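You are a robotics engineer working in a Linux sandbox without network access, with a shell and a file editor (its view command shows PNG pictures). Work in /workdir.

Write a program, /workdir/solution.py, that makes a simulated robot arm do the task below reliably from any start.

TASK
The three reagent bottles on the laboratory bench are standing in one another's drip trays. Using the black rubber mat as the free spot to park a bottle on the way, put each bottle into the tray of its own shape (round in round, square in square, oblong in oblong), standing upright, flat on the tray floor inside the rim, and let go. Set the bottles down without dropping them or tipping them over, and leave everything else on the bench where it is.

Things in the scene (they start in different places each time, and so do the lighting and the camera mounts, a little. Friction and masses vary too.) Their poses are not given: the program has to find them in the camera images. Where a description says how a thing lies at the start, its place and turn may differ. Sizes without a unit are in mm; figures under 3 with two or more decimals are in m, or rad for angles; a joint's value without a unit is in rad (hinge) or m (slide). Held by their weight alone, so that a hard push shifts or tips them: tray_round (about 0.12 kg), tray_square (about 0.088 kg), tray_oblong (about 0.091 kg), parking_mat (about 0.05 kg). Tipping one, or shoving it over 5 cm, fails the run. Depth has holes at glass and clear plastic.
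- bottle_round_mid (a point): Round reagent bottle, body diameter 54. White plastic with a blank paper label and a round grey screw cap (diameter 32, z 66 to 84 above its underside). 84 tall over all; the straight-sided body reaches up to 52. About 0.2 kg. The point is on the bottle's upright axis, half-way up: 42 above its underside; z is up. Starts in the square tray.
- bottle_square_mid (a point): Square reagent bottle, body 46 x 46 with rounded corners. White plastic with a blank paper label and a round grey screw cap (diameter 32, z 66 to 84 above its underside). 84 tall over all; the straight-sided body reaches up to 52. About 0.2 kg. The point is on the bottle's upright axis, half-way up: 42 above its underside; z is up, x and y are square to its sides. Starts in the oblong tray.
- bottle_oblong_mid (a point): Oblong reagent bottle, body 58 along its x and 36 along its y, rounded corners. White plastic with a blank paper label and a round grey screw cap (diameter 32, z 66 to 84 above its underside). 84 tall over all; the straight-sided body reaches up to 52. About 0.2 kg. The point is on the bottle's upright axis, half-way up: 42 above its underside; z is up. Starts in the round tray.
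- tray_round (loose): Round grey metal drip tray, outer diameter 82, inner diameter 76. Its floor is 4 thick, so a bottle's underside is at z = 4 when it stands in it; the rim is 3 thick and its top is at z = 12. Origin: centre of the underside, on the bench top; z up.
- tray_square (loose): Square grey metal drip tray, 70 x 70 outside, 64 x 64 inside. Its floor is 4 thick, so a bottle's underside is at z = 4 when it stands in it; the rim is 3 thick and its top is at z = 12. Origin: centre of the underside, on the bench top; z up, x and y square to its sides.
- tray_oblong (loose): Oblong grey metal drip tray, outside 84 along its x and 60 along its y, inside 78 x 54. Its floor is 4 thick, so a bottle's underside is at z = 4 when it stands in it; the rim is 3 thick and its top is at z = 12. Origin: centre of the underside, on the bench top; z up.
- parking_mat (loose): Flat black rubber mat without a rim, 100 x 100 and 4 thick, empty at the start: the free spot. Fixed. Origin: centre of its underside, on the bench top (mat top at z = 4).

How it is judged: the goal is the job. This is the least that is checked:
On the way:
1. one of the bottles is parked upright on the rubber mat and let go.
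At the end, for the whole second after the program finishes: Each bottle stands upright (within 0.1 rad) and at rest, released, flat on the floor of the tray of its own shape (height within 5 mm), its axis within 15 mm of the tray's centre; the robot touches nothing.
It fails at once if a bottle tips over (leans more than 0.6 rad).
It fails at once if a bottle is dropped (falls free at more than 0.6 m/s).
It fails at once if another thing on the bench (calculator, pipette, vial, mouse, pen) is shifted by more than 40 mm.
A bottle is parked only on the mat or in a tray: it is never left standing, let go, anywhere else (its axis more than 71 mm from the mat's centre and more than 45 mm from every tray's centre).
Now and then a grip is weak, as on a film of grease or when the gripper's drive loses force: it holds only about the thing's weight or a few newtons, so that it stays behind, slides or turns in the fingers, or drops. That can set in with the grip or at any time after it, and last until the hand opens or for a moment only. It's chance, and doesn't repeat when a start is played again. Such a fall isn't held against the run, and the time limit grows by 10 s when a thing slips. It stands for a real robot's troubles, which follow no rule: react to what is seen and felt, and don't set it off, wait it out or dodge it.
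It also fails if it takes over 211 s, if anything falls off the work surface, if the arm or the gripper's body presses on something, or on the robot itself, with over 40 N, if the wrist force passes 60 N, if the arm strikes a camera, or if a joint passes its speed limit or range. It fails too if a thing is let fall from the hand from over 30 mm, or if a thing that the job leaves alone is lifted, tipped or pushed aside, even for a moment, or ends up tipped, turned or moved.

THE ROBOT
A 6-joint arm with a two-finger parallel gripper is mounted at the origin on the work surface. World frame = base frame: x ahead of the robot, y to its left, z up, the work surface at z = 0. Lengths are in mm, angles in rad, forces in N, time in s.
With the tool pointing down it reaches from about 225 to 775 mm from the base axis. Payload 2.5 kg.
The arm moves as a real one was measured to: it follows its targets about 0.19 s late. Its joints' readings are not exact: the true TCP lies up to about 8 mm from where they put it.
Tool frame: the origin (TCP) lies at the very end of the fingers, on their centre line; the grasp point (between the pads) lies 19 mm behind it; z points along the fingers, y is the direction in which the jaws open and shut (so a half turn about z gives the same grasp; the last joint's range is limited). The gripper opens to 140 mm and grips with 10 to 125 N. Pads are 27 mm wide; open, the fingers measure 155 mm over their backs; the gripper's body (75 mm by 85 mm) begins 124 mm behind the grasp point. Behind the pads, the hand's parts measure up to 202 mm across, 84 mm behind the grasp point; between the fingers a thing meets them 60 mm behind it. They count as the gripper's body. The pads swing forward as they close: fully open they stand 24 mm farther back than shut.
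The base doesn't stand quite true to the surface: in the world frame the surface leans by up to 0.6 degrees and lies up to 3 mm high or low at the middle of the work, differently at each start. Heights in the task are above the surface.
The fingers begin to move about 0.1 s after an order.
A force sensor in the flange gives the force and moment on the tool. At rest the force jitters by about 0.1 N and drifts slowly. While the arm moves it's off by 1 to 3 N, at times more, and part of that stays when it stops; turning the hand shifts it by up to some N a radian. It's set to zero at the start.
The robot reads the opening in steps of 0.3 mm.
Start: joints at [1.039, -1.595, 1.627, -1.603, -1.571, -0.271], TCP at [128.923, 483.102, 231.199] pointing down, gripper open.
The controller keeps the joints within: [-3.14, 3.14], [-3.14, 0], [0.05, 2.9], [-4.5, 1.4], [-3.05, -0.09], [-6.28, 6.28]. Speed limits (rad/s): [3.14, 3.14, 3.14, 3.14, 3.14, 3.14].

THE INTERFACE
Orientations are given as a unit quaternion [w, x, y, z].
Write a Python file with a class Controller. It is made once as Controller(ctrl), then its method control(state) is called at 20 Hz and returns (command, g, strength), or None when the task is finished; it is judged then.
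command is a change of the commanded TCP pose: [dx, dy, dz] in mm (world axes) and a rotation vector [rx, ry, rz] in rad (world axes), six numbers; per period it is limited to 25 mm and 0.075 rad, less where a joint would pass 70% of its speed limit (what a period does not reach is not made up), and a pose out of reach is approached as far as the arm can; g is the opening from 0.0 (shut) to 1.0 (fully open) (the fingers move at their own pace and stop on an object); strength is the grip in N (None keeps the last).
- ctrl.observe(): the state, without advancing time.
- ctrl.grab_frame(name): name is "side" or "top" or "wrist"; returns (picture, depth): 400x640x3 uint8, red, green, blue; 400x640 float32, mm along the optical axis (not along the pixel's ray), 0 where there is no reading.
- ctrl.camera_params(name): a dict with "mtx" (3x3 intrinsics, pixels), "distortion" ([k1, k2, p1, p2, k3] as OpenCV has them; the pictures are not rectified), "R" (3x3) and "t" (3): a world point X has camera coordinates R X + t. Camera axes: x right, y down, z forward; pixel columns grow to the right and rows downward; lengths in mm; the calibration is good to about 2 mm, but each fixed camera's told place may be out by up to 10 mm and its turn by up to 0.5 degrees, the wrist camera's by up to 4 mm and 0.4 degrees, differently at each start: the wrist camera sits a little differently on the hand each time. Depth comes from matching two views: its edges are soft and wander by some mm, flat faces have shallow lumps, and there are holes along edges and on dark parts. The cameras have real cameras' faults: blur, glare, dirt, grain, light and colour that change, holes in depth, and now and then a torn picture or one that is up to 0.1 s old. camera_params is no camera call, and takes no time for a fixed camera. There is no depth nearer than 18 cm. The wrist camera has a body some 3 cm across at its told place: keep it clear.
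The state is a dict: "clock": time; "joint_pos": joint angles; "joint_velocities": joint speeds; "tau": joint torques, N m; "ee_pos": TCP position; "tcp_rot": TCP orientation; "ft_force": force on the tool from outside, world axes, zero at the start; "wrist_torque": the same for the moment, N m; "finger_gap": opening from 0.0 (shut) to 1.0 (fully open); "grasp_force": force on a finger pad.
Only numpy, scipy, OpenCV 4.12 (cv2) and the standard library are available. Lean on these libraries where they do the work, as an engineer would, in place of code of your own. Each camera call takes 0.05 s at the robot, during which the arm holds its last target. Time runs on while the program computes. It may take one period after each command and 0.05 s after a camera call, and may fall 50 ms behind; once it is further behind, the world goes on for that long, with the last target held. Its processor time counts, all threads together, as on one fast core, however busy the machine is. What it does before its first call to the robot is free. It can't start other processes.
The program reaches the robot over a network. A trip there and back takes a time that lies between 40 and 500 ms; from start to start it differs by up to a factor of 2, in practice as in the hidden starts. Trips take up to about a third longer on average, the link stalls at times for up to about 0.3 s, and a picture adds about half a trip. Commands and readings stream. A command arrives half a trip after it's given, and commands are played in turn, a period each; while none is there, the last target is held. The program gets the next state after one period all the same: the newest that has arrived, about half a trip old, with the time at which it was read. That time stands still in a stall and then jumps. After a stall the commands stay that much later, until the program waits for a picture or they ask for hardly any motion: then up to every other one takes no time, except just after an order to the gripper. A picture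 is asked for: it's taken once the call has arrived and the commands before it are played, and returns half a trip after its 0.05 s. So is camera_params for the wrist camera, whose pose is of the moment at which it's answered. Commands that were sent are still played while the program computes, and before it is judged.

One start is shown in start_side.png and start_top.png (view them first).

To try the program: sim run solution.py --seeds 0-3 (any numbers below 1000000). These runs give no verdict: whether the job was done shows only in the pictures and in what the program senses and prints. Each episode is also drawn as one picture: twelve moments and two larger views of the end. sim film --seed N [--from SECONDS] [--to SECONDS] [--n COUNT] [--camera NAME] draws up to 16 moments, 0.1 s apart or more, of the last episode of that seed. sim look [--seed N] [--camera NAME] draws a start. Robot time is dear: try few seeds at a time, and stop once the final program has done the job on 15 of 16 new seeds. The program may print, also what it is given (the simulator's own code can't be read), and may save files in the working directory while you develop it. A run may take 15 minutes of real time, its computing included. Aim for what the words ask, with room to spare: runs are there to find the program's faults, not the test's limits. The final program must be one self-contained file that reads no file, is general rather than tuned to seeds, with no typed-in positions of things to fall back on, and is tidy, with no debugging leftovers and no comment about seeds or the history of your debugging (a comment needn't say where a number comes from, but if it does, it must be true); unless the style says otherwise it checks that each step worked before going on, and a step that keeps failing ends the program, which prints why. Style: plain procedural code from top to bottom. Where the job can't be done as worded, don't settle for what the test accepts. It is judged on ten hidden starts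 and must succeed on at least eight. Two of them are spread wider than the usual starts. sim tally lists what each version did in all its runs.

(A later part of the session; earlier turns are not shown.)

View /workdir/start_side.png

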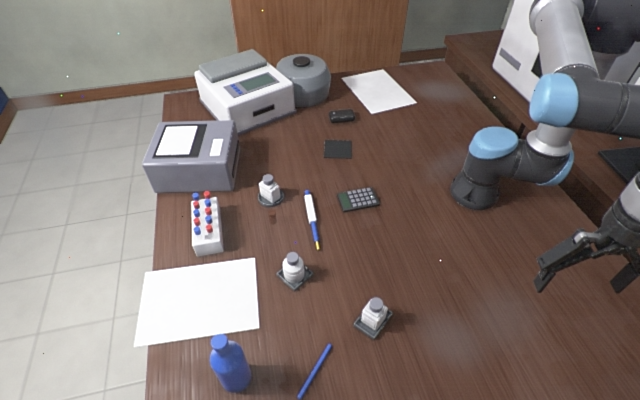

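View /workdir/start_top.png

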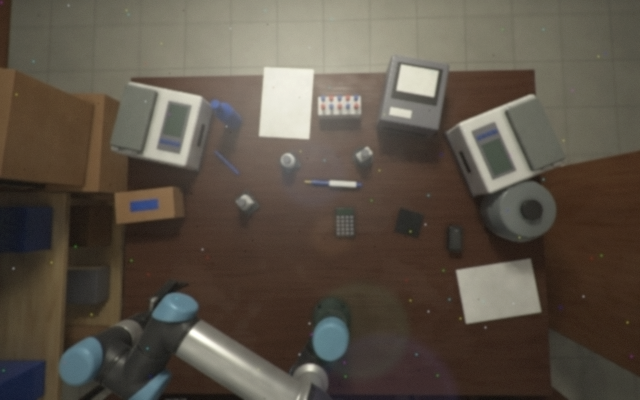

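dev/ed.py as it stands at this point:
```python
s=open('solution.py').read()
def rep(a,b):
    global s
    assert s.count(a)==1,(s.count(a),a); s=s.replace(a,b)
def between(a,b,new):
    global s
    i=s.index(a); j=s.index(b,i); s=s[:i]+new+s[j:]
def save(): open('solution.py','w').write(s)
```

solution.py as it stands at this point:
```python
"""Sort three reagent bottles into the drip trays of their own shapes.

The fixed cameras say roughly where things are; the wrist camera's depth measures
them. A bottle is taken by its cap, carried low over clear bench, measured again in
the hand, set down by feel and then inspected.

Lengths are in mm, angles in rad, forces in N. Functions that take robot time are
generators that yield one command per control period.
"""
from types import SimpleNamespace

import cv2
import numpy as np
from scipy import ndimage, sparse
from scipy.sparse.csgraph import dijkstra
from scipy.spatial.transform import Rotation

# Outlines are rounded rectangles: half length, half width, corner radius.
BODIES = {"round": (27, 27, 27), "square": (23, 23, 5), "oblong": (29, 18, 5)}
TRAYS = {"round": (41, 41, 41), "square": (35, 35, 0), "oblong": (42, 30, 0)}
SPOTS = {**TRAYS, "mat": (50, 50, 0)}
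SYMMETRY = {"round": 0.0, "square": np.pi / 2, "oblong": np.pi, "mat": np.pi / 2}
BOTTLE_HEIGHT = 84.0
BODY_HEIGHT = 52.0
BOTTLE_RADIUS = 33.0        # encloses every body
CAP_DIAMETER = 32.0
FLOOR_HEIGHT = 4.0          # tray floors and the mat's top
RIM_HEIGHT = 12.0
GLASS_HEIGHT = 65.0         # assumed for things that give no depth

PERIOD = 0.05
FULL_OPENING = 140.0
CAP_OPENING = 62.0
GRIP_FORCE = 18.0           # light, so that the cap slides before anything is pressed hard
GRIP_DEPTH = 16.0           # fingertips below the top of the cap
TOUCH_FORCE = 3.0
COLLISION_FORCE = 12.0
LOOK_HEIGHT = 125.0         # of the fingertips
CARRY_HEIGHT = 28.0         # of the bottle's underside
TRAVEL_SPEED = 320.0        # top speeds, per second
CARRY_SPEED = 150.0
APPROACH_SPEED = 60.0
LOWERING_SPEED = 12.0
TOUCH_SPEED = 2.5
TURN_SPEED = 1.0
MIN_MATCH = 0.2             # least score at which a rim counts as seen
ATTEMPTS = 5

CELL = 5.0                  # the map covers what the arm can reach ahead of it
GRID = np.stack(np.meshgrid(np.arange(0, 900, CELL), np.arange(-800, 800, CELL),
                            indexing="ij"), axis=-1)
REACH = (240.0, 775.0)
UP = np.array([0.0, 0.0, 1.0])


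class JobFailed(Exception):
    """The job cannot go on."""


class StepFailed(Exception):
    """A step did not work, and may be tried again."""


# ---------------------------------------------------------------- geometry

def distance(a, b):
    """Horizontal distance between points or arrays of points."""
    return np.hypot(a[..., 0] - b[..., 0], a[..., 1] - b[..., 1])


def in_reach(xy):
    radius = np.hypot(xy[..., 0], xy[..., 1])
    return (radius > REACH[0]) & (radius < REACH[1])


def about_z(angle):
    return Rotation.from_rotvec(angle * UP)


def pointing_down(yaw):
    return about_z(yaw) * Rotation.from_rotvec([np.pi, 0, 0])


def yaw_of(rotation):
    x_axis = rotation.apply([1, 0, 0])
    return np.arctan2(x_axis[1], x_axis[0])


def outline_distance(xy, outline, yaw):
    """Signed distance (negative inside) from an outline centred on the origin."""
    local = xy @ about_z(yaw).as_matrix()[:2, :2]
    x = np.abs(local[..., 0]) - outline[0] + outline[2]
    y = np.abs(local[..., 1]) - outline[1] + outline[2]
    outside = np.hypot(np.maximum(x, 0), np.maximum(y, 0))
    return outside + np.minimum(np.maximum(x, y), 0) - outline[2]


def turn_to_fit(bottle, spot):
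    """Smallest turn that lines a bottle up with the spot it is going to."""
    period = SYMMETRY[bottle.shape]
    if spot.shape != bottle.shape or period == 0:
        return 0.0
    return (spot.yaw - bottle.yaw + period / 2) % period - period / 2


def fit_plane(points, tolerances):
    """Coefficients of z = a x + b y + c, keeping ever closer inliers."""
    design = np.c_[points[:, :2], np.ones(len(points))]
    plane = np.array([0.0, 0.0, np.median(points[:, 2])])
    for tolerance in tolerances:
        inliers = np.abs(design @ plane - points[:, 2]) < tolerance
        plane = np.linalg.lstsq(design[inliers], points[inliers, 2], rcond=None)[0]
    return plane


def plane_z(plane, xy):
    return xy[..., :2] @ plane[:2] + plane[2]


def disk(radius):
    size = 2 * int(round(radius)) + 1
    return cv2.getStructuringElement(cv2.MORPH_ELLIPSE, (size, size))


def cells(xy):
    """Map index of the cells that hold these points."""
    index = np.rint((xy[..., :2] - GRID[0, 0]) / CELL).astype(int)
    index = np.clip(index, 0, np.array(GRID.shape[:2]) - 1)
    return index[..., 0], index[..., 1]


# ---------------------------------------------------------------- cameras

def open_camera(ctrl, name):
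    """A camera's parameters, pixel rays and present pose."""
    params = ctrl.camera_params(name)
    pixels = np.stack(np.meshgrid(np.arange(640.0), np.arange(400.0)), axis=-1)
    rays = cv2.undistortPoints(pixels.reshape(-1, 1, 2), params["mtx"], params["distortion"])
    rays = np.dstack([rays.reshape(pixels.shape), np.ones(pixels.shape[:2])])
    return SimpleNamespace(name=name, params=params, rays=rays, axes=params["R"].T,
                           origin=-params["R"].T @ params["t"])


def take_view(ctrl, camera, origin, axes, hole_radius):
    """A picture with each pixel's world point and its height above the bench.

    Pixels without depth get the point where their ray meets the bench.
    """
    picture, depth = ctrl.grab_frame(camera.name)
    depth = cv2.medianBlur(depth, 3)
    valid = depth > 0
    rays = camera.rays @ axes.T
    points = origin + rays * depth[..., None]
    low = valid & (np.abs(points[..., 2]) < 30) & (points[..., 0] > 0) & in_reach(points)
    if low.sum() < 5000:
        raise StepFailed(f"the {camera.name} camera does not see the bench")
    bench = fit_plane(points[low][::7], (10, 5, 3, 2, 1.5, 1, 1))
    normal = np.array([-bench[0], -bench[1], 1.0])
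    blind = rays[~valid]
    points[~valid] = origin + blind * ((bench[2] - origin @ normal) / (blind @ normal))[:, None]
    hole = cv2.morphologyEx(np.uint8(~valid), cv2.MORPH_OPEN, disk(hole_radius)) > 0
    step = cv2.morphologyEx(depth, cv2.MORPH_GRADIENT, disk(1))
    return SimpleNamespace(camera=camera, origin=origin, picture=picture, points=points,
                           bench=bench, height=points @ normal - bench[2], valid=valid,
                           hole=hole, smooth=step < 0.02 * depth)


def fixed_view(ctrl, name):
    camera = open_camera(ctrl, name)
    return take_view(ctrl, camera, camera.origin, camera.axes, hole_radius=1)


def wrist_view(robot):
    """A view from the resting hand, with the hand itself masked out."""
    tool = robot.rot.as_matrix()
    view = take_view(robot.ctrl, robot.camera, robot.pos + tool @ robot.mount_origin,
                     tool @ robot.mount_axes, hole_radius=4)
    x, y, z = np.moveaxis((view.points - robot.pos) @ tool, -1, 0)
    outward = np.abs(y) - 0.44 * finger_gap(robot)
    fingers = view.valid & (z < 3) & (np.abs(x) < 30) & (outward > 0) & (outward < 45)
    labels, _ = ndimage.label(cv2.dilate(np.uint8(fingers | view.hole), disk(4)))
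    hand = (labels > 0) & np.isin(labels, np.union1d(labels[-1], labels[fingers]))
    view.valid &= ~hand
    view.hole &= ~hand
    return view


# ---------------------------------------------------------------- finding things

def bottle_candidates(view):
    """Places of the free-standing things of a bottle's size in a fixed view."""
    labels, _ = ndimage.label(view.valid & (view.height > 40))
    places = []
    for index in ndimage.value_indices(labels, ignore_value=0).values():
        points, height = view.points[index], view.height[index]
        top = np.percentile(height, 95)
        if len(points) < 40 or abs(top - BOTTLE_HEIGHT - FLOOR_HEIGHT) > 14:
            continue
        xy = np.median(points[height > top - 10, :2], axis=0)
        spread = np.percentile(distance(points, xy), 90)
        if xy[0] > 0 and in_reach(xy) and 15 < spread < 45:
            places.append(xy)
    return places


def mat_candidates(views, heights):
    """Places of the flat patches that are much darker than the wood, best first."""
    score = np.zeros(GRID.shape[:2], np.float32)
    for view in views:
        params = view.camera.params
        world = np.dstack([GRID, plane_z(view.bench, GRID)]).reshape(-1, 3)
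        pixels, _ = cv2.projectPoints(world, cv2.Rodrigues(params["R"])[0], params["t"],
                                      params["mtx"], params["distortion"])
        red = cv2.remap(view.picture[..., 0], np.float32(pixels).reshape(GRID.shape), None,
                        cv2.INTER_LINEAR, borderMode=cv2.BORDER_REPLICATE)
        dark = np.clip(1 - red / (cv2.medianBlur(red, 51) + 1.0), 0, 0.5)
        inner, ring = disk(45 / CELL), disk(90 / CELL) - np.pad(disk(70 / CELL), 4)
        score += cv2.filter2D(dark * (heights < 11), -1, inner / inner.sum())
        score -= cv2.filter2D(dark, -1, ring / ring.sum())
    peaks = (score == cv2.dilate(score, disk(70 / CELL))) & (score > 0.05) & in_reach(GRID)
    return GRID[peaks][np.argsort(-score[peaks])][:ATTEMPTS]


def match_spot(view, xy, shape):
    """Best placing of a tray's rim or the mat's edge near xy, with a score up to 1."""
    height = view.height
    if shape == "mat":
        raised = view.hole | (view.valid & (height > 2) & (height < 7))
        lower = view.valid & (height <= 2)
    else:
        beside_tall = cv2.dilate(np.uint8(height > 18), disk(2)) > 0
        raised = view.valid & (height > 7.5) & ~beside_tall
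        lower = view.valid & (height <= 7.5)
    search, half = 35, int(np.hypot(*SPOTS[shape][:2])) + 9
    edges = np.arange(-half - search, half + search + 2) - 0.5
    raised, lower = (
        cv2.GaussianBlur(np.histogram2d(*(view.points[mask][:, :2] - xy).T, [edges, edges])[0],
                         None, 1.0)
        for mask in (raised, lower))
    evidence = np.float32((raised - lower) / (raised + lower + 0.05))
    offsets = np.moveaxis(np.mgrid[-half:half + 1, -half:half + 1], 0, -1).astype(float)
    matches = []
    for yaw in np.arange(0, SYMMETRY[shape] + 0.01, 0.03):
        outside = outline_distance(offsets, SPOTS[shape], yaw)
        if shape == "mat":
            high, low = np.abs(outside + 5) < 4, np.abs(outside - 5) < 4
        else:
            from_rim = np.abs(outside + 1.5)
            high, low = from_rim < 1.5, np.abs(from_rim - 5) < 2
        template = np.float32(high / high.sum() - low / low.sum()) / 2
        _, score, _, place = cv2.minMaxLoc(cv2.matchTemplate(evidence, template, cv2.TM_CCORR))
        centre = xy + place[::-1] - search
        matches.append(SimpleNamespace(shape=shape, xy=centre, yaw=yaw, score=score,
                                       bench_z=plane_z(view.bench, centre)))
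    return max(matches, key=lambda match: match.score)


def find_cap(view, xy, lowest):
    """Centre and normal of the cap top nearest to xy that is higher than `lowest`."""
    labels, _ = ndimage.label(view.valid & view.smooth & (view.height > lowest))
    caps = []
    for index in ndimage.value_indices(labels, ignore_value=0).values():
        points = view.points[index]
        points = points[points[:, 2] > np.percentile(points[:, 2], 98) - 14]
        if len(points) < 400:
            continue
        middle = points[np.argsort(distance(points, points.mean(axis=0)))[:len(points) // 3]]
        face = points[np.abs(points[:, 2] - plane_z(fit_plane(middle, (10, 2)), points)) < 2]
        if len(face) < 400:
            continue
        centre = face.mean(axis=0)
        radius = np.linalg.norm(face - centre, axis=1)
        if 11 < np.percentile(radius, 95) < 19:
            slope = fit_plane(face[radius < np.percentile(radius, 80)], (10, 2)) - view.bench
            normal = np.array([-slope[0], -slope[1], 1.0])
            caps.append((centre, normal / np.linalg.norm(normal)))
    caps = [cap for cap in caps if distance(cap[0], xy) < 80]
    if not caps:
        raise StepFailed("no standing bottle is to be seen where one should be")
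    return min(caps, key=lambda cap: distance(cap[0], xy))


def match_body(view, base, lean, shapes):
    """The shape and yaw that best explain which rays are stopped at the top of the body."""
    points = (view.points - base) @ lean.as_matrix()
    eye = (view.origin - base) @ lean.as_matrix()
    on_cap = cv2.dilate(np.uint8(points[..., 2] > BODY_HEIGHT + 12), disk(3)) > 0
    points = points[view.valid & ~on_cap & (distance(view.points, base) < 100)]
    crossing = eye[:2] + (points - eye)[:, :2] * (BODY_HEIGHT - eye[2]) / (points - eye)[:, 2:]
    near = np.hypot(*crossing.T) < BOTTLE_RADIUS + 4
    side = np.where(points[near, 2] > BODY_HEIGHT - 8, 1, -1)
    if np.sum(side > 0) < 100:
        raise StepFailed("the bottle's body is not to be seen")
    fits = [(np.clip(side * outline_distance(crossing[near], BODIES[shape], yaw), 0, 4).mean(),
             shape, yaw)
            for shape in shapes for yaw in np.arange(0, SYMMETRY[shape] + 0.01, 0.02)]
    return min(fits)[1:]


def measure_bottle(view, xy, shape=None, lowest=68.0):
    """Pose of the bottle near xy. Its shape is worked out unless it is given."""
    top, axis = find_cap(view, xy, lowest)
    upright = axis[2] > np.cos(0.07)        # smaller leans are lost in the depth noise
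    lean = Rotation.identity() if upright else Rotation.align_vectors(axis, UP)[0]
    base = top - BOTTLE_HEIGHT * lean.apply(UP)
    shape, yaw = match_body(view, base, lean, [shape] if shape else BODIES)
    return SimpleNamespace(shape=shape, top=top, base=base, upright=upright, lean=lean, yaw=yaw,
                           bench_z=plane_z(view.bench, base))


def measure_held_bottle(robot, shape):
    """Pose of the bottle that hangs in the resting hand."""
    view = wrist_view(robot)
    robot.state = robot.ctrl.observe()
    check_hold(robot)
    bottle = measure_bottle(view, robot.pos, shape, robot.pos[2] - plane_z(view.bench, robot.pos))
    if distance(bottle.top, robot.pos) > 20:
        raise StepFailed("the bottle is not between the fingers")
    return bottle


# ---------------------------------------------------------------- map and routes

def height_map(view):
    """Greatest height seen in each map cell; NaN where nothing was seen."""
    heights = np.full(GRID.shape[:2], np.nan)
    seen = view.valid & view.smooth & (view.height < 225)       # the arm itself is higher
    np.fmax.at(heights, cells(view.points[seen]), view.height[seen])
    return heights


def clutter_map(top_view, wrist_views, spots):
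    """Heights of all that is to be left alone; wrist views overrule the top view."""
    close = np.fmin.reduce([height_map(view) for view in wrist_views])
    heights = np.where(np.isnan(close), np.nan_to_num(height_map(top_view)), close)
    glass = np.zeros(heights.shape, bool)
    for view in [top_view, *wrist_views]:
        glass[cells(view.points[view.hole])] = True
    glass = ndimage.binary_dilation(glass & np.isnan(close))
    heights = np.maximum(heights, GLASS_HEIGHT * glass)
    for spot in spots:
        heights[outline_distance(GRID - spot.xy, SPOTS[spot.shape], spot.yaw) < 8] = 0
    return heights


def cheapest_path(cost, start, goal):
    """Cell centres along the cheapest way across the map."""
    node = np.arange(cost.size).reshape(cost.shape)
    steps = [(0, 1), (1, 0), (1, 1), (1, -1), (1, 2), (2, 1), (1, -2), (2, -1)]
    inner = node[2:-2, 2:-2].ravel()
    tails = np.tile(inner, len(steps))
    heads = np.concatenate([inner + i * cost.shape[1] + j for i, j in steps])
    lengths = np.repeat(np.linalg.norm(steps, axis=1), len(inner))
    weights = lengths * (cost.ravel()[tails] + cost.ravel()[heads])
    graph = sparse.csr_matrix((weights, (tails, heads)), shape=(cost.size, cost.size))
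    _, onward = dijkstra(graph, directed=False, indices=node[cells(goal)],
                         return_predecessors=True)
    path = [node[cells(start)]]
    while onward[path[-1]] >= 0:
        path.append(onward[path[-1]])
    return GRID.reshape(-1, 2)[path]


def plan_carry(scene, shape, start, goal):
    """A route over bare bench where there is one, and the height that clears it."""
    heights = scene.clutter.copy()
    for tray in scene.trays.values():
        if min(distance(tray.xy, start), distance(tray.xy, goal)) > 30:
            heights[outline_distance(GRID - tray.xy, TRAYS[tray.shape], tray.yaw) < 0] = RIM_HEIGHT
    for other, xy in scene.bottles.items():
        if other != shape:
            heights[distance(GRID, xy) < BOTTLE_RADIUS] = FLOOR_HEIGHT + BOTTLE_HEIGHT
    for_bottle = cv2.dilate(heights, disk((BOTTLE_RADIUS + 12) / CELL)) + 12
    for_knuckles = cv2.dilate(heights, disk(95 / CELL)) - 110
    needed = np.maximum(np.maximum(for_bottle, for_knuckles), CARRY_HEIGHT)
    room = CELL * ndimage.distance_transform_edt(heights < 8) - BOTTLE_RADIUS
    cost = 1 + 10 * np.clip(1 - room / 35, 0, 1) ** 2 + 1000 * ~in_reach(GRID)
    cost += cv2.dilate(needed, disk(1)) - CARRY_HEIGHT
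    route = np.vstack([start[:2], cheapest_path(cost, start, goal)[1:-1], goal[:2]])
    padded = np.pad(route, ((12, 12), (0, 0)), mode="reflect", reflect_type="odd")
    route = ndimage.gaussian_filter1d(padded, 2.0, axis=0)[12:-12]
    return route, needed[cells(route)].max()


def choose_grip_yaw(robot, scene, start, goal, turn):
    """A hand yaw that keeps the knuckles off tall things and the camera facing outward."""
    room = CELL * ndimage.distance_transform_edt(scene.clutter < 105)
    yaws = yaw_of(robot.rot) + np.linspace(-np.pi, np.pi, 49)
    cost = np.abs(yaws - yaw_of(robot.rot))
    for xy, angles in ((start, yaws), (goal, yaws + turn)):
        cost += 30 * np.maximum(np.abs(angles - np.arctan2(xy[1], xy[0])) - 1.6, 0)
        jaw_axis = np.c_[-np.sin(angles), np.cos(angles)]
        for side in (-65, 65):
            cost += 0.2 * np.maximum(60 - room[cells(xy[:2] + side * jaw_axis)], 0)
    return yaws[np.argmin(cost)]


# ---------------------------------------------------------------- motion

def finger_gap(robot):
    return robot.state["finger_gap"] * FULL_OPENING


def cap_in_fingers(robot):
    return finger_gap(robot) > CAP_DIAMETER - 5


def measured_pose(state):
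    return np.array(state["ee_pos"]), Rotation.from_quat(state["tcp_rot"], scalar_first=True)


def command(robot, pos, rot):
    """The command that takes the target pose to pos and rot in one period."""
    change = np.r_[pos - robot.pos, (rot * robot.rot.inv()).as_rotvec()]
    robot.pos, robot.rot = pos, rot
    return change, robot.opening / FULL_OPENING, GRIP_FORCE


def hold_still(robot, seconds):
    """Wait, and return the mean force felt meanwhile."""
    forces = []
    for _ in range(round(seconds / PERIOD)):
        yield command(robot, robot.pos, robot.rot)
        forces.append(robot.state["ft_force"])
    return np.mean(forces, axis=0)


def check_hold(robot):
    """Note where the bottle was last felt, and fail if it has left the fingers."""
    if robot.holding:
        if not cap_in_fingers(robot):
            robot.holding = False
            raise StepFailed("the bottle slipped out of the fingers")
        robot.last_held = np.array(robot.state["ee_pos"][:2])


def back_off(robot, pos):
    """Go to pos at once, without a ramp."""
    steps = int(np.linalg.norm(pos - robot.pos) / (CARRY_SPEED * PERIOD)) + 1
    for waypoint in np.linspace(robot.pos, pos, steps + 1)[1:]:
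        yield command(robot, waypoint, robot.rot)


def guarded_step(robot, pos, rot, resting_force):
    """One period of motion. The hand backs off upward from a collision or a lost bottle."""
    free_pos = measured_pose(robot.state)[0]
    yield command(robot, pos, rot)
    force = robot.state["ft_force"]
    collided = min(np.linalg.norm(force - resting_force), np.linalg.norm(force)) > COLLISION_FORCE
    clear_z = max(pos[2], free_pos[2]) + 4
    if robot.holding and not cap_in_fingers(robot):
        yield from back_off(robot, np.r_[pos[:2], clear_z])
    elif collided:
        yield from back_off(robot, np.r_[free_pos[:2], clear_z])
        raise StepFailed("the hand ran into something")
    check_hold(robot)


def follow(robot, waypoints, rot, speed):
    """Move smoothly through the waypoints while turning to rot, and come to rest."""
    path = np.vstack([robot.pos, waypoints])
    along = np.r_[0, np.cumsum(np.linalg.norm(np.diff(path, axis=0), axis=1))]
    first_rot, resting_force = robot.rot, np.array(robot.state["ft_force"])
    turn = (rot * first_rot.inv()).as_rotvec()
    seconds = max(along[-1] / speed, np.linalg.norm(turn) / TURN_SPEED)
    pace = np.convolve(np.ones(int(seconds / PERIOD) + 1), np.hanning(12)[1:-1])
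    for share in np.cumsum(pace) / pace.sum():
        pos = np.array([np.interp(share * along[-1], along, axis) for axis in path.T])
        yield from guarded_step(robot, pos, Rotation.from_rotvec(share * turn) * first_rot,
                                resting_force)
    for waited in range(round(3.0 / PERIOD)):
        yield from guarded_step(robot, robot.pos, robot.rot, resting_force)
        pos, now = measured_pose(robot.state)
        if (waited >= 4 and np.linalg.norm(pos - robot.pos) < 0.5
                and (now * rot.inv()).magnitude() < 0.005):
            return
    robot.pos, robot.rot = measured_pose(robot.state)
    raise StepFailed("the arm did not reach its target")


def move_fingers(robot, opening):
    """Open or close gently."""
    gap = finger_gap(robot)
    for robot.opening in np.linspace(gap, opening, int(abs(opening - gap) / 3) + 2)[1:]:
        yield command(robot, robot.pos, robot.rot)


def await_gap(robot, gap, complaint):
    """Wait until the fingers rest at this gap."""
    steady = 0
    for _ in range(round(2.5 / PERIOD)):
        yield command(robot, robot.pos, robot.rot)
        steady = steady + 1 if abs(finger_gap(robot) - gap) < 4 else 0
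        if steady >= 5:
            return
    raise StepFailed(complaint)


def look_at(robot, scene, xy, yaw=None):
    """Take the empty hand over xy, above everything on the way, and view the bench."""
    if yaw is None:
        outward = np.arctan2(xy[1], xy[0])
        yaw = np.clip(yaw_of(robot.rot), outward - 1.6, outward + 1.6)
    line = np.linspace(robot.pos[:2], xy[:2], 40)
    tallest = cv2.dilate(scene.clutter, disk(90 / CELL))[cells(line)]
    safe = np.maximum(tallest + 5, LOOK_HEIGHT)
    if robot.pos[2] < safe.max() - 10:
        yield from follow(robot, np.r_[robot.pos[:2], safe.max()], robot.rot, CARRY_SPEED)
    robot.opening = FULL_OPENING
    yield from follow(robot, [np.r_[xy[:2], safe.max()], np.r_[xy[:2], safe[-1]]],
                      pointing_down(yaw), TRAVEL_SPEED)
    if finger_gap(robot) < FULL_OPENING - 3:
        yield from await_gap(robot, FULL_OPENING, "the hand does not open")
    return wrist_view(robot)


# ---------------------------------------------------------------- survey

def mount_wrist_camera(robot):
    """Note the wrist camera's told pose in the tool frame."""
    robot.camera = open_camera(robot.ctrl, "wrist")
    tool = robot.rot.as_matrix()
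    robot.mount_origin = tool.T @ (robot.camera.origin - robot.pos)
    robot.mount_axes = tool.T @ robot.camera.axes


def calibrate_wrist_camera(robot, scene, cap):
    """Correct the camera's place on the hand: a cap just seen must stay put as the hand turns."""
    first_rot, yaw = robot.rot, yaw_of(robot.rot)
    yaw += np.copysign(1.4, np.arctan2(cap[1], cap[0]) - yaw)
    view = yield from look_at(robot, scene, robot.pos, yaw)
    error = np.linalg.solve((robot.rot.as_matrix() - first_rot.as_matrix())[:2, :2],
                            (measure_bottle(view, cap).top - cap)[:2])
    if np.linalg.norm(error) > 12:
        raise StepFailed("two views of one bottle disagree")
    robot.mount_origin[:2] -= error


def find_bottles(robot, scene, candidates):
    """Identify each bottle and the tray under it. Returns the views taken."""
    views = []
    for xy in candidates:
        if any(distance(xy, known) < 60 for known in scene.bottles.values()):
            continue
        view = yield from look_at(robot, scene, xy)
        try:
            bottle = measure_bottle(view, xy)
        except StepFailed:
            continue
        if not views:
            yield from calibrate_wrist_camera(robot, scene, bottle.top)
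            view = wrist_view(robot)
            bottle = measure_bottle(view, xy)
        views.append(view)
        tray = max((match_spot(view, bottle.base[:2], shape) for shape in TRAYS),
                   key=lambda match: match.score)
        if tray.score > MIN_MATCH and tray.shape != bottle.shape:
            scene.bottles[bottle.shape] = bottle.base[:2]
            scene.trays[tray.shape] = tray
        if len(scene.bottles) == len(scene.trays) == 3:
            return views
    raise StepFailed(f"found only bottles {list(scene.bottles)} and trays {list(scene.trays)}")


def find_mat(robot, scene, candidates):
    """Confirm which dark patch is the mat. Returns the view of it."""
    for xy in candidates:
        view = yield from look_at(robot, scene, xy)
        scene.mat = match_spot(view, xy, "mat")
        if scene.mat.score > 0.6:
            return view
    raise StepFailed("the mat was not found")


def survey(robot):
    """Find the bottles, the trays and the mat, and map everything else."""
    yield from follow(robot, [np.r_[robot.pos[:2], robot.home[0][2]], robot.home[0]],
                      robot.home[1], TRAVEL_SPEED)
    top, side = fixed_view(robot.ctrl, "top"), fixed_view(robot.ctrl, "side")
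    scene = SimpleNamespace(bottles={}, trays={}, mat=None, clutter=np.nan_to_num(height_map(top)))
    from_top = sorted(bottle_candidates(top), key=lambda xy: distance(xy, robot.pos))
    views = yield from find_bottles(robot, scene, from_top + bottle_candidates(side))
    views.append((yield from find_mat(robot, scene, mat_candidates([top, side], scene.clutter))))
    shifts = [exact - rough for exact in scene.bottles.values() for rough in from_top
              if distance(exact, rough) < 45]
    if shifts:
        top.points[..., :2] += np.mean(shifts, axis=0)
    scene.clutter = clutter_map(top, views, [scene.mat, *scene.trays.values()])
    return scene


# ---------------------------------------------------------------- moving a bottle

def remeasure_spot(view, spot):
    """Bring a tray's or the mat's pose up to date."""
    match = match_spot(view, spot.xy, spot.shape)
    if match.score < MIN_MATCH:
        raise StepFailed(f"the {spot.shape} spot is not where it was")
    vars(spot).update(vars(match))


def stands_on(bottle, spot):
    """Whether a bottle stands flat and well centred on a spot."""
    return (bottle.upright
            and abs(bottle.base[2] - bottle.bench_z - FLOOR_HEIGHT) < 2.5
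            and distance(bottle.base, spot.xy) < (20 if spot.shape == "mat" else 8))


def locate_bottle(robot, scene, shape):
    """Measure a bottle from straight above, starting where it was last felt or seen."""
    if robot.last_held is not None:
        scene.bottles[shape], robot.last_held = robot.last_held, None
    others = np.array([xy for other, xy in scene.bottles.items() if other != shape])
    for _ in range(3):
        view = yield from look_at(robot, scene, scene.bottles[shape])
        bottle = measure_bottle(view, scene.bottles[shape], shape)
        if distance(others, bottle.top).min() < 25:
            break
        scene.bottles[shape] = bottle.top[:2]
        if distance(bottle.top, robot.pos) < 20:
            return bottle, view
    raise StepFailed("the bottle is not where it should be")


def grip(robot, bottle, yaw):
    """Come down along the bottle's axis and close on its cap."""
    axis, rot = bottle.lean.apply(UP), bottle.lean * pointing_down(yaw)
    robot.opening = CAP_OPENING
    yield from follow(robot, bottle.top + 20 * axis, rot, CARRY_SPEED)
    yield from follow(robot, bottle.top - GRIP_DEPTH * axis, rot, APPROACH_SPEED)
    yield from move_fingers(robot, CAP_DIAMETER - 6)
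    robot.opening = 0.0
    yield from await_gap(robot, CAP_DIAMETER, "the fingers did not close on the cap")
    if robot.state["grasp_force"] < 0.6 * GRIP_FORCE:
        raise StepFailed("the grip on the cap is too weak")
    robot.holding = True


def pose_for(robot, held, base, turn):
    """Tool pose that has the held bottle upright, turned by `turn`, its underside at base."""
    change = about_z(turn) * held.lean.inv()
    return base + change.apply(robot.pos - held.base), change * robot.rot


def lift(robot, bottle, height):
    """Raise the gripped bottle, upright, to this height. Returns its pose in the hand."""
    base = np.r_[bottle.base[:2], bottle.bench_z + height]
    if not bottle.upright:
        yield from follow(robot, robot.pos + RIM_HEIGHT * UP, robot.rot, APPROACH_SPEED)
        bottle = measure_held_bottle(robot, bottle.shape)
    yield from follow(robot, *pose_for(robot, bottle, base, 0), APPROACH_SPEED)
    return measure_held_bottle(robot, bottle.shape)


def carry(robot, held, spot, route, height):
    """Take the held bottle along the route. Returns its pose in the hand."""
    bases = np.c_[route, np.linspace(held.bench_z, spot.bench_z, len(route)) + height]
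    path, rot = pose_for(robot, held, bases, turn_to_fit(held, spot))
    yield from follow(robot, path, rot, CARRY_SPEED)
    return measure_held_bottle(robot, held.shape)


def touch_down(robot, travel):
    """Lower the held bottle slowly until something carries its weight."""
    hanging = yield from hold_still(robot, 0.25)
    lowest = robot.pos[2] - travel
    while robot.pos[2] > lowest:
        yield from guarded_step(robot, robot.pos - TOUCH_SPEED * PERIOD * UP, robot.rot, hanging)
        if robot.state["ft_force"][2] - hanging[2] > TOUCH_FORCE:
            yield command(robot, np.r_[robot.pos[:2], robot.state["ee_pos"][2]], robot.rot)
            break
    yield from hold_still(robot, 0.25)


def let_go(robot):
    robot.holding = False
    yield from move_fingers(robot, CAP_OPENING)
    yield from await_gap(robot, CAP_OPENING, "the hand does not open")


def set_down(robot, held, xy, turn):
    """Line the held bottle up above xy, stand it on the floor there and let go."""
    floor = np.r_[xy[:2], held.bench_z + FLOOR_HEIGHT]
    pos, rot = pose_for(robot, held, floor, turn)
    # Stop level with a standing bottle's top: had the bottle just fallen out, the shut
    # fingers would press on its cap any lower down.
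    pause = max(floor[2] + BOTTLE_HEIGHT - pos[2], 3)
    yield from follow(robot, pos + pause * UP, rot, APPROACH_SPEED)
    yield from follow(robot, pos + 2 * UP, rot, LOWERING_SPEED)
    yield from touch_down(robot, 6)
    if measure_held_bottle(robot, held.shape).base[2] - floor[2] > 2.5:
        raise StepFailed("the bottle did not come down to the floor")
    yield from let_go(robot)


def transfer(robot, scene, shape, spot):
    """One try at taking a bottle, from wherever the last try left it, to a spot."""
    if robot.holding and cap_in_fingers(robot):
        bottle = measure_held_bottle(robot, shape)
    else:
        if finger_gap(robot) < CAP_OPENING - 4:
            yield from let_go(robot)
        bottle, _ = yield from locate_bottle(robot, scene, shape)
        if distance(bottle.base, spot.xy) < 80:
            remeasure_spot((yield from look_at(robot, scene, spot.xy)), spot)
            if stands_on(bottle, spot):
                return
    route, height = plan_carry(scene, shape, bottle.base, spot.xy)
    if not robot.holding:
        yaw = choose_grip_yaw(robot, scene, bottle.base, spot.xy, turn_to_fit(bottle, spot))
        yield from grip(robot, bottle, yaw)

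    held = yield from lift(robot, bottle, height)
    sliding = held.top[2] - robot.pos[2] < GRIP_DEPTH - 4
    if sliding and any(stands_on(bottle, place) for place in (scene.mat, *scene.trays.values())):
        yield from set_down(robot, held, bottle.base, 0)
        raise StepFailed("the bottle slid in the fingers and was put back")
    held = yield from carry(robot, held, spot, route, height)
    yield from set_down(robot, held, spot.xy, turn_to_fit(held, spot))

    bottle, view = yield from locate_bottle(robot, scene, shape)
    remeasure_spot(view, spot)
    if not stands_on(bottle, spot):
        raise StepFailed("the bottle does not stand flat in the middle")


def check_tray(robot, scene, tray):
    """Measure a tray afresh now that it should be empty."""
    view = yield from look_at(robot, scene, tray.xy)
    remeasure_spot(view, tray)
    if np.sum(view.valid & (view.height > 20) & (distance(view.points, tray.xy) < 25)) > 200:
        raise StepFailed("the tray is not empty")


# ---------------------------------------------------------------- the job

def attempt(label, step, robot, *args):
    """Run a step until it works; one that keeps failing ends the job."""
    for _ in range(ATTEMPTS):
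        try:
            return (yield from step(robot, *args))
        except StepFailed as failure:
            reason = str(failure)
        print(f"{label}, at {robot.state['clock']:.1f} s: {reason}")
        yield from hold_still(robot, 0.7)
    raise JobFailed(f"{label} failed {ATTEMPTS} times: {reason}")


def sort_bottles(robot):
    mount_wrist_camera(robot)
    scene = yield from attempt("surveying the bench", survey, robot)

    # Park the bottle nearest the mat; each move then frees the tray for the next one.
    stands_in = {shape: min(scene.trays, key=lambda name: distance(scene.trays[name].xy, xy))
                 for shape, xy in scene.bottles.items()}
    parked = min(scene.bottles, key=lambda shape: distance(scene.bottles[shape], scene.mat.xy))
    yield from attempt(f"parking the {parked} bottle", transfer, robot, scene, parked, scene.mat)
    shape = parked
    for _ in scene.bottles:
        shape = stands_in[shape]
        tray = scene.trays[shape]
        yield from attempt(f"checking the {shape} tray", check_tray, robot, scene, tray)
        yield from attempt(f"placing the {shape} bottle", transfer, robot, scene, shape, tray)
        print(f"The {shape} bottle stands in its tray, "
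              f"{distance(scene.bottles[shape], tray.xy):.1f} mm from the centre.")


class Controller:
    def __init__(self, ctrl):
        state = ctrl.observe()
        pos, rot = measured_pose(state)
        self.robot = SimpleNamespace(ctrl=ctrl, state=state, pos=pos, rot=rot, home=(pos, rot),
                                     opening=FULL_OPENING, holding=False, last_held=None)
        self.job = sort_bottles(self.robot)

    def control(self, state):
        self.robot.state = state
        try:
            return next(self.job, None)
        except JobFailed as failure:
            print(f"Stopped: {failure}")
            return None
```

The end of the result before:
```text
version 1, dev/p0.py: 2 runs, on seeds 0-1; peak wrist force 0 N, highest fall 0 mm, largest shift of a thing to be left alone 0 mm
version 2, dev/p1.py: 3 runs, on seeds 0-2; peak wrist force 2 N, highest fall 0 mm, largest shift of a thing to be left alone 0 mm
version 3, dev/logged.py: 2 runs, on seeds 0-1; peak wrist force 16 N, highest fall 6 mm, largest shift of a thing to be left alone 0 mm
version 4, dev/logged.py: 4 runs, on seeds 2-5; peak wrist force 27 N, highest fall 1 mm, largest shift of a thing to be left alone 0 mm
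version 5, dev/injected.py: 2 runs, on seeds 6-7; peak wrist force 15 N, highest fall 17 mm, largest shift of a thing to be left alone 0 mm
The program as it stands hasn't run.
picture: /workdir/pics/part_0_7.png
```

```bash
cd /workdir; cat > dev/ed3.py <<'E'
from ed import *
rep("scene.mat.score > 0.6","scene.mat.score > 0.5")
rep('''map everything else."""\n''','''map everything else."""\n    # At its starting pose the arm hides nothing from the fixed cameras.\n''')
rep("def choose_grip_yaw(robot, scene, start, goal, turn):\n    \"\"\"A hand yaw that keeps the knuckles off tall things and the camera facing outward.","def choose_grip_yaw(robot, scene, start, goal, turn):\n    \"\"\"A hand yaw that keeps the knuckles off tall things and the camera away from the arm.")
rep('until something carries its weight."""','until something carries its weight, by `travel` at most."""')
rep("        if tray.score > MIN_MATCH and tray.shape != bottle.shape:\n","        if tray.score > MIN_MATCH and tray.shape != bottle.shape:   # none starts in its own\n")
rep("def sort_bottles(robot):\n",'def sort_bottles(robot):\n    """The whole job, from first look to last bottle."""\n')
save()
E
python3 dev/ed3.py; sed -n '375,790p' solution.py; awk 'length>100' solution.py
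```

```bash
cd /workdir; sim run solution.py --seeds 100-103
```

```text
    needed = np.maximum(np.maximum(for_bottle, for_knuckles), CARRY_HEIGHT)
    room = CELL * ndimage.distance_transform_edt(heights < 8) - BOTTLE_RADIUS
    cost = 1 + 10 * np.clip(1 - room / 35, 0, 1) ** 2 + 1000 * ~in_reach(GRID)
    cost += cv2.dilate(needed, disk(1)) - CARRY_HEIGHT
    route = np.vstack([start[:2], cheapest_path(cost, start, goal)[1:-1], goal[:2]])
    padded = np.pad(route, ((12, 12), (0, 0)), mode="reflect", reflect_type="odd")
    route = ndimage.gaussian_filter1d(padded, 2.0, axis=0)[12:-12]
    return route, needed[cells(route)].max()


def choose_grip_yaw(robot, scene, start, goal, turn):
    """A hand yaw that keeps the knuckles off tall things and the camera away from the arm."""
    room = CELL * ndimage.distance_transform_edt(scene.clutter < 105)
    yaws = yaw_of(robot.rot) + np.linspace(-np.pi, np.pi, 49)
    cost = np.abs(yaws - yaw_of(robot.rot))
    for xy, angles in ((start, yaws), (goal, yaws + turn)):
        cost += 30 * np.maximum(np.abs(angles - np.arctan2(xy[1], xy[0])) - 1.6, 0)
        jaw_axis = np.c_[-np.sin(angles), np.cos(angles)]
        for side in (-65, 65):
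            cost += 0.2 * np.maximum(60 - room[cells(xy[:2] + side * jaw_axis)], 0)
    return yaws[np.argmin(cost)]


# ---------------------------------------------------------------- motion

def finger_gap(robot):
    return robot.state["finger_gap"] * FULL_OPENING


def cap_in_fingers(robot):
    return finger_gap(robot) > CAP_DIAMETER - 5


def measured_pose(state):
    return np.array(state["ee_pos"]), Rotation.from_quat(state["tcp_rot"], scalar_first=True)


def command(robot, pos, rot):
    """The command that takes the target pose to pos and rot in one period."""
    change = np.r_[pos - robot.pos, (rot * robot.rot.inv()).as_rotvec()]
    robot.pos, robot.rot = pos, rot
    return change, robot.opening / FULL_OPENING, GRIP_FORCE


def hold_still(robot, seconds):
    """Wait, and return the mean force felt meanwhile."""
    forces = []
    for _ in range(round(seconds / PERIOD)):
        yield command(robot, robot.pos, robot.rot)
        forces.append(robot.state["ft_force"])
    return np.mean(forces, axis=0)


def check_hold(robot):
    """Note where the bottle was last felt, and fail if it has left the fingers."""
    if robot.holding:
        if not cap_in_fingers(robot):
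            robot.holding = False
            raise StepFailed("the bottle slipped out of the fingers")
        robot.last_held = np.array(robot.state["ee_pos"][:2])


def back_off(robot, pos):
    """Go to pos at once, without a ramp."""
    steps = int(np.linalg.norm(pos - robot.pos) / (CARRY_SPEED * PERIOD)) + 1
    for waypoint in np.linspace(robot.pos, pos, steps + 1)[1:]:
        yield command(robot, waypoint, robot.rot)


def guarded_step(robot, pos, rot, resting_force):
    """One period of motion. The hand backs off upward from a collision or a lost bottle."""
    free_pos = measured_pose(robot.state)[0]
    yield command(robot, pos, rot)
    force = robot.state["ft_force"]
    collided = min(np.linalg.norm(force - resting_force), np.linalg.norm(force)) > COLLISION_FORCE
    clear_z = max(pos[2], free_pos[2]) + 4
    if robot.holding and not cap_in_fingers(robot):
        yield from back_off(robot, np.r_[pos[:2], clear_z])
    elif collided:
        yield from back_off(robot, np.r_[free_pos[:2], clear_z])
        raise StepFailed("the hand ran into something")
    check_hold(robot)


def follow(robot, waypoints, rot, speed):
    """Move smoothly through the waypoints while turning to rot, and come to rest."""
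    path = np.vstack([robot.pos, waypoints])
    along = np.r_[0, np.cumsum(np.linalg.norm(np.diff(path, axis=0), axis=1))]
    first_rot, resting_force = robot.rot, np.array(robot.state["ft_force"])
    turn = (rot * first_rot.inv()).as_rotvec()
    seconds = max(along[-1] / speed, np.linalg.norm(turn) / TURN_SPEED)
    pace = np.convolve(np.ones(int(seconds / PERIOD) + 1), np.hanning(12)[1:-1])
    for share in np.cumsum(pace) / pace.sum():
        pos = np.array([np.interp(share * along[-1], along, axis) for axis in path.T])
        yield from guarded_step(robot, pos, Rotation.from_rotvec(share * turn) * first_rot,
                                resting_force)
    for waited in range(round(3.0 / PERIOD)):
        yield from guarded_step(robot, robot.pos, robot.rot, resting_force)
        pos, now = measured_pose(robot.state)
        if (waited >= 4 and np.linalg.norm(pos - robot.pos) < 0.5
                and (now * rot.inv()).magnitude() < 0.005):
            return
    robot.pos, robot.rot = measured_pose(robot.state)
    raise StepFailed("the arm did not reach its target")


def move_fingers(robot, opening):
    """Open or close gently."""
    gap = finger_gap(robot)
    for robot.opening in np.linspace(gap, opening, int(abs(opening - gap) / 3) + 2)[1:]:
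        yield command(robot, robot.pos, robot.rot)


def await_gap(robot, gap, complaint):
    """Wait until the fingers rest at this gap."""
    steady = 0
    for _ in range(round(2.5 / PERIOD)):
        yield command(robot, robot.pos, robot.rot)
        steady = steady + 1 if abs(finger_gap(robot) - gap) < 4 else 0
        if steady >= 5:
            return
    raise StepFailed(complaint)


def look_at(robot, scene, xy, yaw=None):
    """Take the empty hand over xy, above everything on the way, and view the bench."""
    if yaw is None:
        outward = np.arctan2(xy[1], xy[0])
        yaw = np.clip(yaw_of(robot.rot), outward - 1.6, outward + 1.6)
    line = np.linspace(robot.pos[:2], xy[:2], 40)
    tallest = cv2.dilate(scene.clutter, disk(90 / CELL))[cells(line)]
    safe = np.maximum(tallest + 5, LOOK_HEIGHT)
    if robot.pos[2] < safe.max() - 10:
        yield from follow(robot, np.r_[robot.pos[:2], safe.max()], robot.rot, CARRY_SPEED)
    robot.opening = FULL_OPENING
    yield from follow(robot, [np.r_[xy[:2], safe.max()], np.r_[xy[:2], safe[-1]]],
                      pointing_down(yaw), TRAVEL_SPEED)
    if finger_gap(robot) < FULL_OPENING - 3:
        yield from await_gap(robot, FULL_OPENING, "the hand does not open")
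    return wrist_view(robot)


# ---------------------------------------------------------------- survey

def mount_wrist_camera(robot):
    """Note the wrist camera's told pose in the tool frame."""
    robot.camera = open_camera(robot.ctrl, "wrist")
    tool = robot.rot.as_matrix()
    robot.mount_origin = tool.T @ (robot.camera.origin - robot.pos)
    robot.mount_axes = tool.T @ robot.camera.axes


def calibrate_wrist_camera(robot, scene, cap):
    """Correct the camera's place on the hand: a cap just seen must stay put as the hand turns."""
    first_rot, yaw = robot.rot, yaw_of(robot.rot)
    yaw += np.copysign(1.4, np.arctan2(cap[1], cap[0]) - yaw)
    view = yield from look_at(robot, scene, robot.pos, yaw)
    error = np.linalg.solve((robot.rot.as_matrix() - first_rot.as_matrix())[:2, :2],
                            (measure_bottle(view, cap).top - cap)[:2])
    if np.linalg.norm(error) > 12:
        raise StepFailed("two views of one bottle disagree")
    robot.mount_origin[:2] -= error


def find_bottles(robot, scene, candidates):
    """Identify each bottle and the tray under it. Returns the views taken."""
    views = []
    for xy in candidates:
        if any(distance(xy, known) < 60 for known in scene.bottles.values()):
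            continue
        view = yield from look_at(robot, scene, xy)
        try:
            bottle = measure_bottle(view, xy)
        except StepFailed:
            continue
        if not views:
            yield from calibrate_wrist_camera(robot, scene, bottle.top)
            view = wrist_view(robot)
            bottle = measure_bottle(view, xy)
        views.append(view)
        tray = max((match_spot(view, bottle.base[:2], shape) for shape in TRAYS),
                   key=lambda match: match.score)
        if tray.score > MIN_MATCH and tray.shape != bottle.shape:   # none starts in its own
            scene.bottles[bottle.shape] = bottle.base[:2]
            scene.trays[tray.shape] = tray
        if len(scene.bottles) == len(scene.trays) == 3:
            return views
    raise StepFailed(f"found only bottles {list(scene.bottles)} and trays {list(scene.trays)}")


def find_mat(robot, scene, candidates):
    """Confirm which dark patch is the mat. Returns the view of it."""
    for xy in candidates:
        view = yield from look_at(robot, scene, xy)
        scene.mat = match_spot(view, xy, "mat")
        if scene.mat.score > 0.5:
            return view
    raise StepFailed("the mat was not found")


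def survey(robot):
    """Find the bottles, the trays and the mat, and map everything else."""
    # At its starting pose the arm hides nothing from the fixed cameras.
    yield from follow(robot, [np.r_[robot.pos[:2], robot.home[0][2]], robot.home[0]],
                      robot.home[1], TRAVEL_SPEED)
    top, side = fixed_view(robot.ctrl, "top"), fixed_view(robot.ctrl, "side")
    scene = SimpleNamespace(bottles={}, trays={}, mat=None, clutter=np.nan_to_num(height_map(top)))
    from_top = sorted(bottle_candidates(top), key=lambda xy: distance(xy, robot.pos))
    views = yield from find_bottles(robot, scene, from_top + bottle_candidates(side))
    views.append((yield from find_mat(robot, scene, mat_candidates([top, side], scene.clutter))))
    shifts = [exact - rough for exact in scene.bottles.values() for rough in from_top
              if distance(exact, rough) < 45]
    if shifts:
        top.points[..., :2] += np.mean(shifts, axis=0)
    scene.clutter = clutter_map(top, views, [scene.mat, *scene.trays.values()])
    return scene


# ---------------------------------------------------------------- moving a bottle

def remeasure_spot(view, spot):
    """Bring a tray's or the mat's pose up to date."""
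    match = match_spot(view, spot.xy, spot.shape)
    if match.score < MIN_MATCH:
        raise StepFailed(f"the {spot.shape} spot is not where it was")
    vars(spot).update(vars(match))


def stands_on(bottle, spot):
    """Whether a bottle stands flat and well centred on a spot."""
    return (bottle.upright
            and abs(bottle.base[2] - bottle.bench_z - FLOOR_HEIGHT) < 2.5
            and distance(bottle.base, spot.xy) < (20 if spot.shape == "mat" else 8))


def locate_bottle(robot, scene, shape):
    """Measure a bottle from straight above, starting where it was last felt or seen."""
    if robot.last_held is not None:
        scene.bottles[shape], robot.last_held = robot.last_held, None
    others = np.array([xy for other, xy in scene.bottles.items() if other != shape])
    for _ in range(3):
        view = yield from look_at(robot, scene, scene.bottles[shape])
        bottle = measure_bottle(view, scene.bottles[shape], shape)
        if distance(others, bottle.top).min() < 25:
            break
        scene.bottles[shape] = bottle.top[:2]
        if distance(bottle.top, robot.pos) < 20:
            return bottle, view
    raise StepFailed("the bottle is not where it should be")


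def grip(robot, bottle, yaw):
    """Come down along the bottle's axis and close on its cap."""
    axis, rot = bottle.lean.apply(UP), bottle.lean * pointing_down(yaw)
    robot.opening = CAP_OPENING
    yield from follow(robot, bottle.top + 20 * axis, rot, CARRY_SPEED)
    yield from follow(robot, bottle.top - GRIP_DEPTH * axis, rot, APPROACH_SPEED)
    yield from move_fingers(robot, CAP_DIAMETER - 6)
    robot.opening = 0.0
    yield from await_gap(robot, CAP_DIAMETER, "the fingers did not close on the cap")
    if robot.state["grasp_force"] < 0.6 * GRIP_FORCE:
        raise StepFailed("the grip on the cap is too weak")
    robot.holding = True


def pose_for(robot, held, base, turn):
    """Tool pose that has the held bottle upright, turned by `turn`, its underside at base."""
    change = about_z(turn) * held.lean.inv()
    return base + change.apply(robot.pos - held.base), change * robot.rot


def lift(robot, bottle, height):
    """Raise the gripped bottle, upright, to this height. Returns its pose in the hand."""
    base = np.r_[bottle.base[:2], bottle.bench_z + height]
    if not bottle.upright:
        yield from follow(robot, robot.pos + RIM_HEIGHT * UP, robot.rot, APPROACH_SPEED)
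        bottle = measure_held_bottle(robot, bottle.shape)
    yield from follow(robot, *pose_for(robot, bottle, base, 0), APPROACH_SPEED)
    return measure_held_bottle(robot, bottle.shape)


def carry(robot, held, spot, route, height):
    """Take the held bottle along the route. Returns its pose in the hand."""
    bases = np.c_[route, np.linspace(held.bench_z, spot.bench_z, len(route)) + height]
    path, rot = pose_for(robot, held, bases, turn_to_fit(held, spot))
    yield from follow(robot, path, rot, CARRY_SPEED)
    return measure_held_bottle(robot, held.shape)


def touch_down(robot, travel):
    """Lower the held bottle slowly until something carries its weight, by `travel` at most."""
    hanging = yield from hold_still(robot, 0.25)
    lowest = robot.pos[2] - travel
    while robot.pos[2] > lowest:
        yield from guarded_step(robot, robot.pos - TOUCH_SPEED * PERIOD * UP, robot.rot, hanging)
        if robot.state["ft_force"][2] - hanging[2] > TOUCH_FORCE:
            yield command(robot, np.r_[robot.pos[:2], robot.state["ee_pos"][2]], robot.rot)
            break
    yield from hold_still(robot, 0.25)


def let_go(robot):
    robot.holding = False
    yield from move_fingers(robot, CAP_OPENING)
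    yield from await_gap(robot, CAP_OPENING, "the hand does not open")


def set_down(robot, held, xy, turn):
    """Line the held bottle up above xy, stand it on the floor there and let go."""
    floor = np.r_[xy[:2], held.bench_z + FLOOR_HEIGHT]
    pos, rot = pose_for(robot, held, floor, turn)
    # Stop level with a standing bottle's top: had the bottle just fallen out, the shut
    # fingers would press on its cap any lower down.
    pause = max(floor[2] + BOTTLE_HEIGHT - pos[2], 3)
    yield from follow(robot, pos + pause * UP, rot, APPROACH_SPEED)
    yield from follow(robot, pos + 2 * UP, rot, LOWERING_SPEED)
    yield from touch_down(robot, 6)
    if measure_held_bottle(robot, held.shape).base[2] - floor[2] > 2.5:
        raise StepFailed("the bottle did not come down to the floor")
    yield from let_go(robot)


def transfer(robot, scene, shape, spot):
    """One try at taking a bottle, from wherever the last try left it, to a spot."""
    if robot.holding and cap_in_fingers(robot):
        bottle = measure_held_bottle(robot, shape)
    else:
        if finger_gap(robot) < CAP_OPENING - 4:
            yield from let_go(robot)
        bottle, _ = yield from locate_bottle(robot, scene, shape)
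        if distance(bottle.base, spot.xy) < 80:
            remeasure_spot((yield from look_at(robot, scene, spot.xy)), spot)
            if stands_on(bottle, spot):
                return
    route, height = plan_carry(scene, shape, bottle.base, spot.xy)
    if not robot.holding:
        yaw = choose_grip_yaw(robot, scene, bottle.base, spot.xy, turn_to_fit(bottle, spot))
        yield from grip(robot, bottle, yaw)

    held = yield from lift(robot, bottle, height)
    sliding = held.top[2] - robot.pos[2] < GRIP_DEPTH - 4
    if sliding and any(stands_on(bottle, place) for place in (scene.mat, *scene.trays.values())):
        yield from set_down(robot, held, bottle.base, 0)
        raise StepFailed("the bottle slid in the fingers and was put back")
    held = yield from carry(robot, held, spot, route, height)
    yield from set_down(robot, held, spot.xy, turn_to_fit(held, spot))

    bottle, view = yield from locate_bottle(robot, scene, shape)
    remeasure_spot(view, spot)
    if not stands_on(bottle, spot):
        raise StepFailed("the bottle does not stand flat in the middle")


def check_tray(robot, scene, tray):
    """Measure a tray afresh now that it should be empty."""
    view = yield from look_at(robot, scene, tray.xy)
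    remeasure_spot(view, tray)
    if np.sum(view.valid & (view.height > 20) & (distance(view.points, tray.xy) < 25)) > 200:
        raise StepFailed("the tray is not empty")


# ---------------------------------------------------------------- the job

def attempt(label, step, robot, *args):
    """Run a step until it works; one that keeps failing ends the job."""
    for _ in range(ATTEMPTS):
        try:
            return (yield from step(robot, *args))
        except StepFailed as failure:
            reason = str(failure)
        print(f"{label}, at {robot.state['clock']:.1f} s: {reason}")
        yield from hold_still(robot, 0.7)
    raise JobFailed(f"{label} failed {ATTEMPTS} times: {reason}")


def sort_bottles(robot):
    """The whole job, from first look to last bottle."""
    mount_wrist_camera(robot)
    scene = yield from attempt("surveying the bench", survey, robot)

    # Park the bottle nearest the mat; each move then frees the tray for the next one.
    stands_in = {shape: min(scene.trays, key=lambda name: distance(scene.trays[name].xy, xy))
                 for shape, xy in scene.bottles.items()}
    parked = min(scene.bottles, key=lambda shape: distance(scene.bottles[shape], scene.mat.xy))
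    yield from attempt(f"parking the {parked} bottle", transfer, robot, scene, parked, scene.mat)
    shape = parked
    for _ in scene.bottles:
        shape = stands_in[shape]
        tray = scene.trays[shape]
        yield from attempt(f"checking the {shape} tray", check_tray, robot, scene, tray)
        yield from attempt(f"placing the {shape} bottle", transfer, robot, scene, shape, tray)
        print(f"The {shape} bottle stands in its tray, "
              f"{distance(scene.bottles[shape], tray.xy):.1f} mm from the centre.")


class Controller:
    def __init__(self, ctrl):
        state = ctrl.observe()
        pos, rot = measured_pose(state)
        self.robot = SimpleNamespace(ctrl=ctrl, state=state, pos=pos, rot=rot, home=(pos, rot),
                                     opening=FULL_OPENING, holding=False, last_held=None)
        self.job = sort_bottles(self.robot)

    def control(self, state):
        self.robot.state = state
        try:
            return next(self.job, None)
        except JobFailed as failure:
            print(f"Stopped: {failure}")
            return None
```

```text
seed 100: ran (117.74 s, 1.7 s of it while the program computed)
  peaks (forces smoothed over 0.04 s; joint_speed as a share of its limit): {'wrist_N': 15.81, 'joint_speed': 0.3}
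  printed:
    The oblong bottle stands in its tray, 1.9 mm from the centre.
    The round bottle stands in its tray, 0.7 mm from the centre.
    The square bottle stands in its tray, 1.4 mm from the centre.
seed 101: ran (115.74 s, 1.92 s of it while the program computed)
  peaks (forces smoothed over 0.04 s; joint_speed as a share of its limit): {'wrist_N': 17.73, 'joint_speed': 0.31}
  printed:
    The square bottle stands in its tray, 2.1 mm from the centre.
    The oblong bottle stands in its tray, 0.8 mm from the centre.
    The round bottle stands in its tray, 0.5 mm from the centre.
seed 102: ran (126.26 s, 1.93 s of it while the program computed)
  peaks (forces smoothed over 0.04 s; joint_speed as a share of its limit): {'wrist_N': 21.42, 'joint_speed': 0.31}
  printed:
    The round bottle stands in its tray, 0.4 mm from the centre.
    The square bottle stands in its tray, 0.8 mm from the centre.
    The oblong bottle stands in its tray, 2.1 mm from the centre.
seed 103: ran (130.04 s, 1.81 s of it while the program computed)
  peaks (forces smoothed over 0.04 s; joint_speed as a share of its limit): {'wrist_N': 27.06, 'joint_speed': 0.31}
  printed:
    The square bottle stands in its tray, 0.4 mm from the centre.
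    The oblong bottle stands in its tray, 1.5 mm from the centre.
    The round bottle stands in its tray, 0.5 mm from the centre.
seed 100 drawn, picture: /workdir/pics/film_17_100.png
seed 101 drawn, picture: /workdir/pics/film_17_101.png
seed 102 drawn, picture: /workdir/pics/film_17_102.png
seed 103 drawn, picture: /workdir/pics/film_17_103.png
4 run
```

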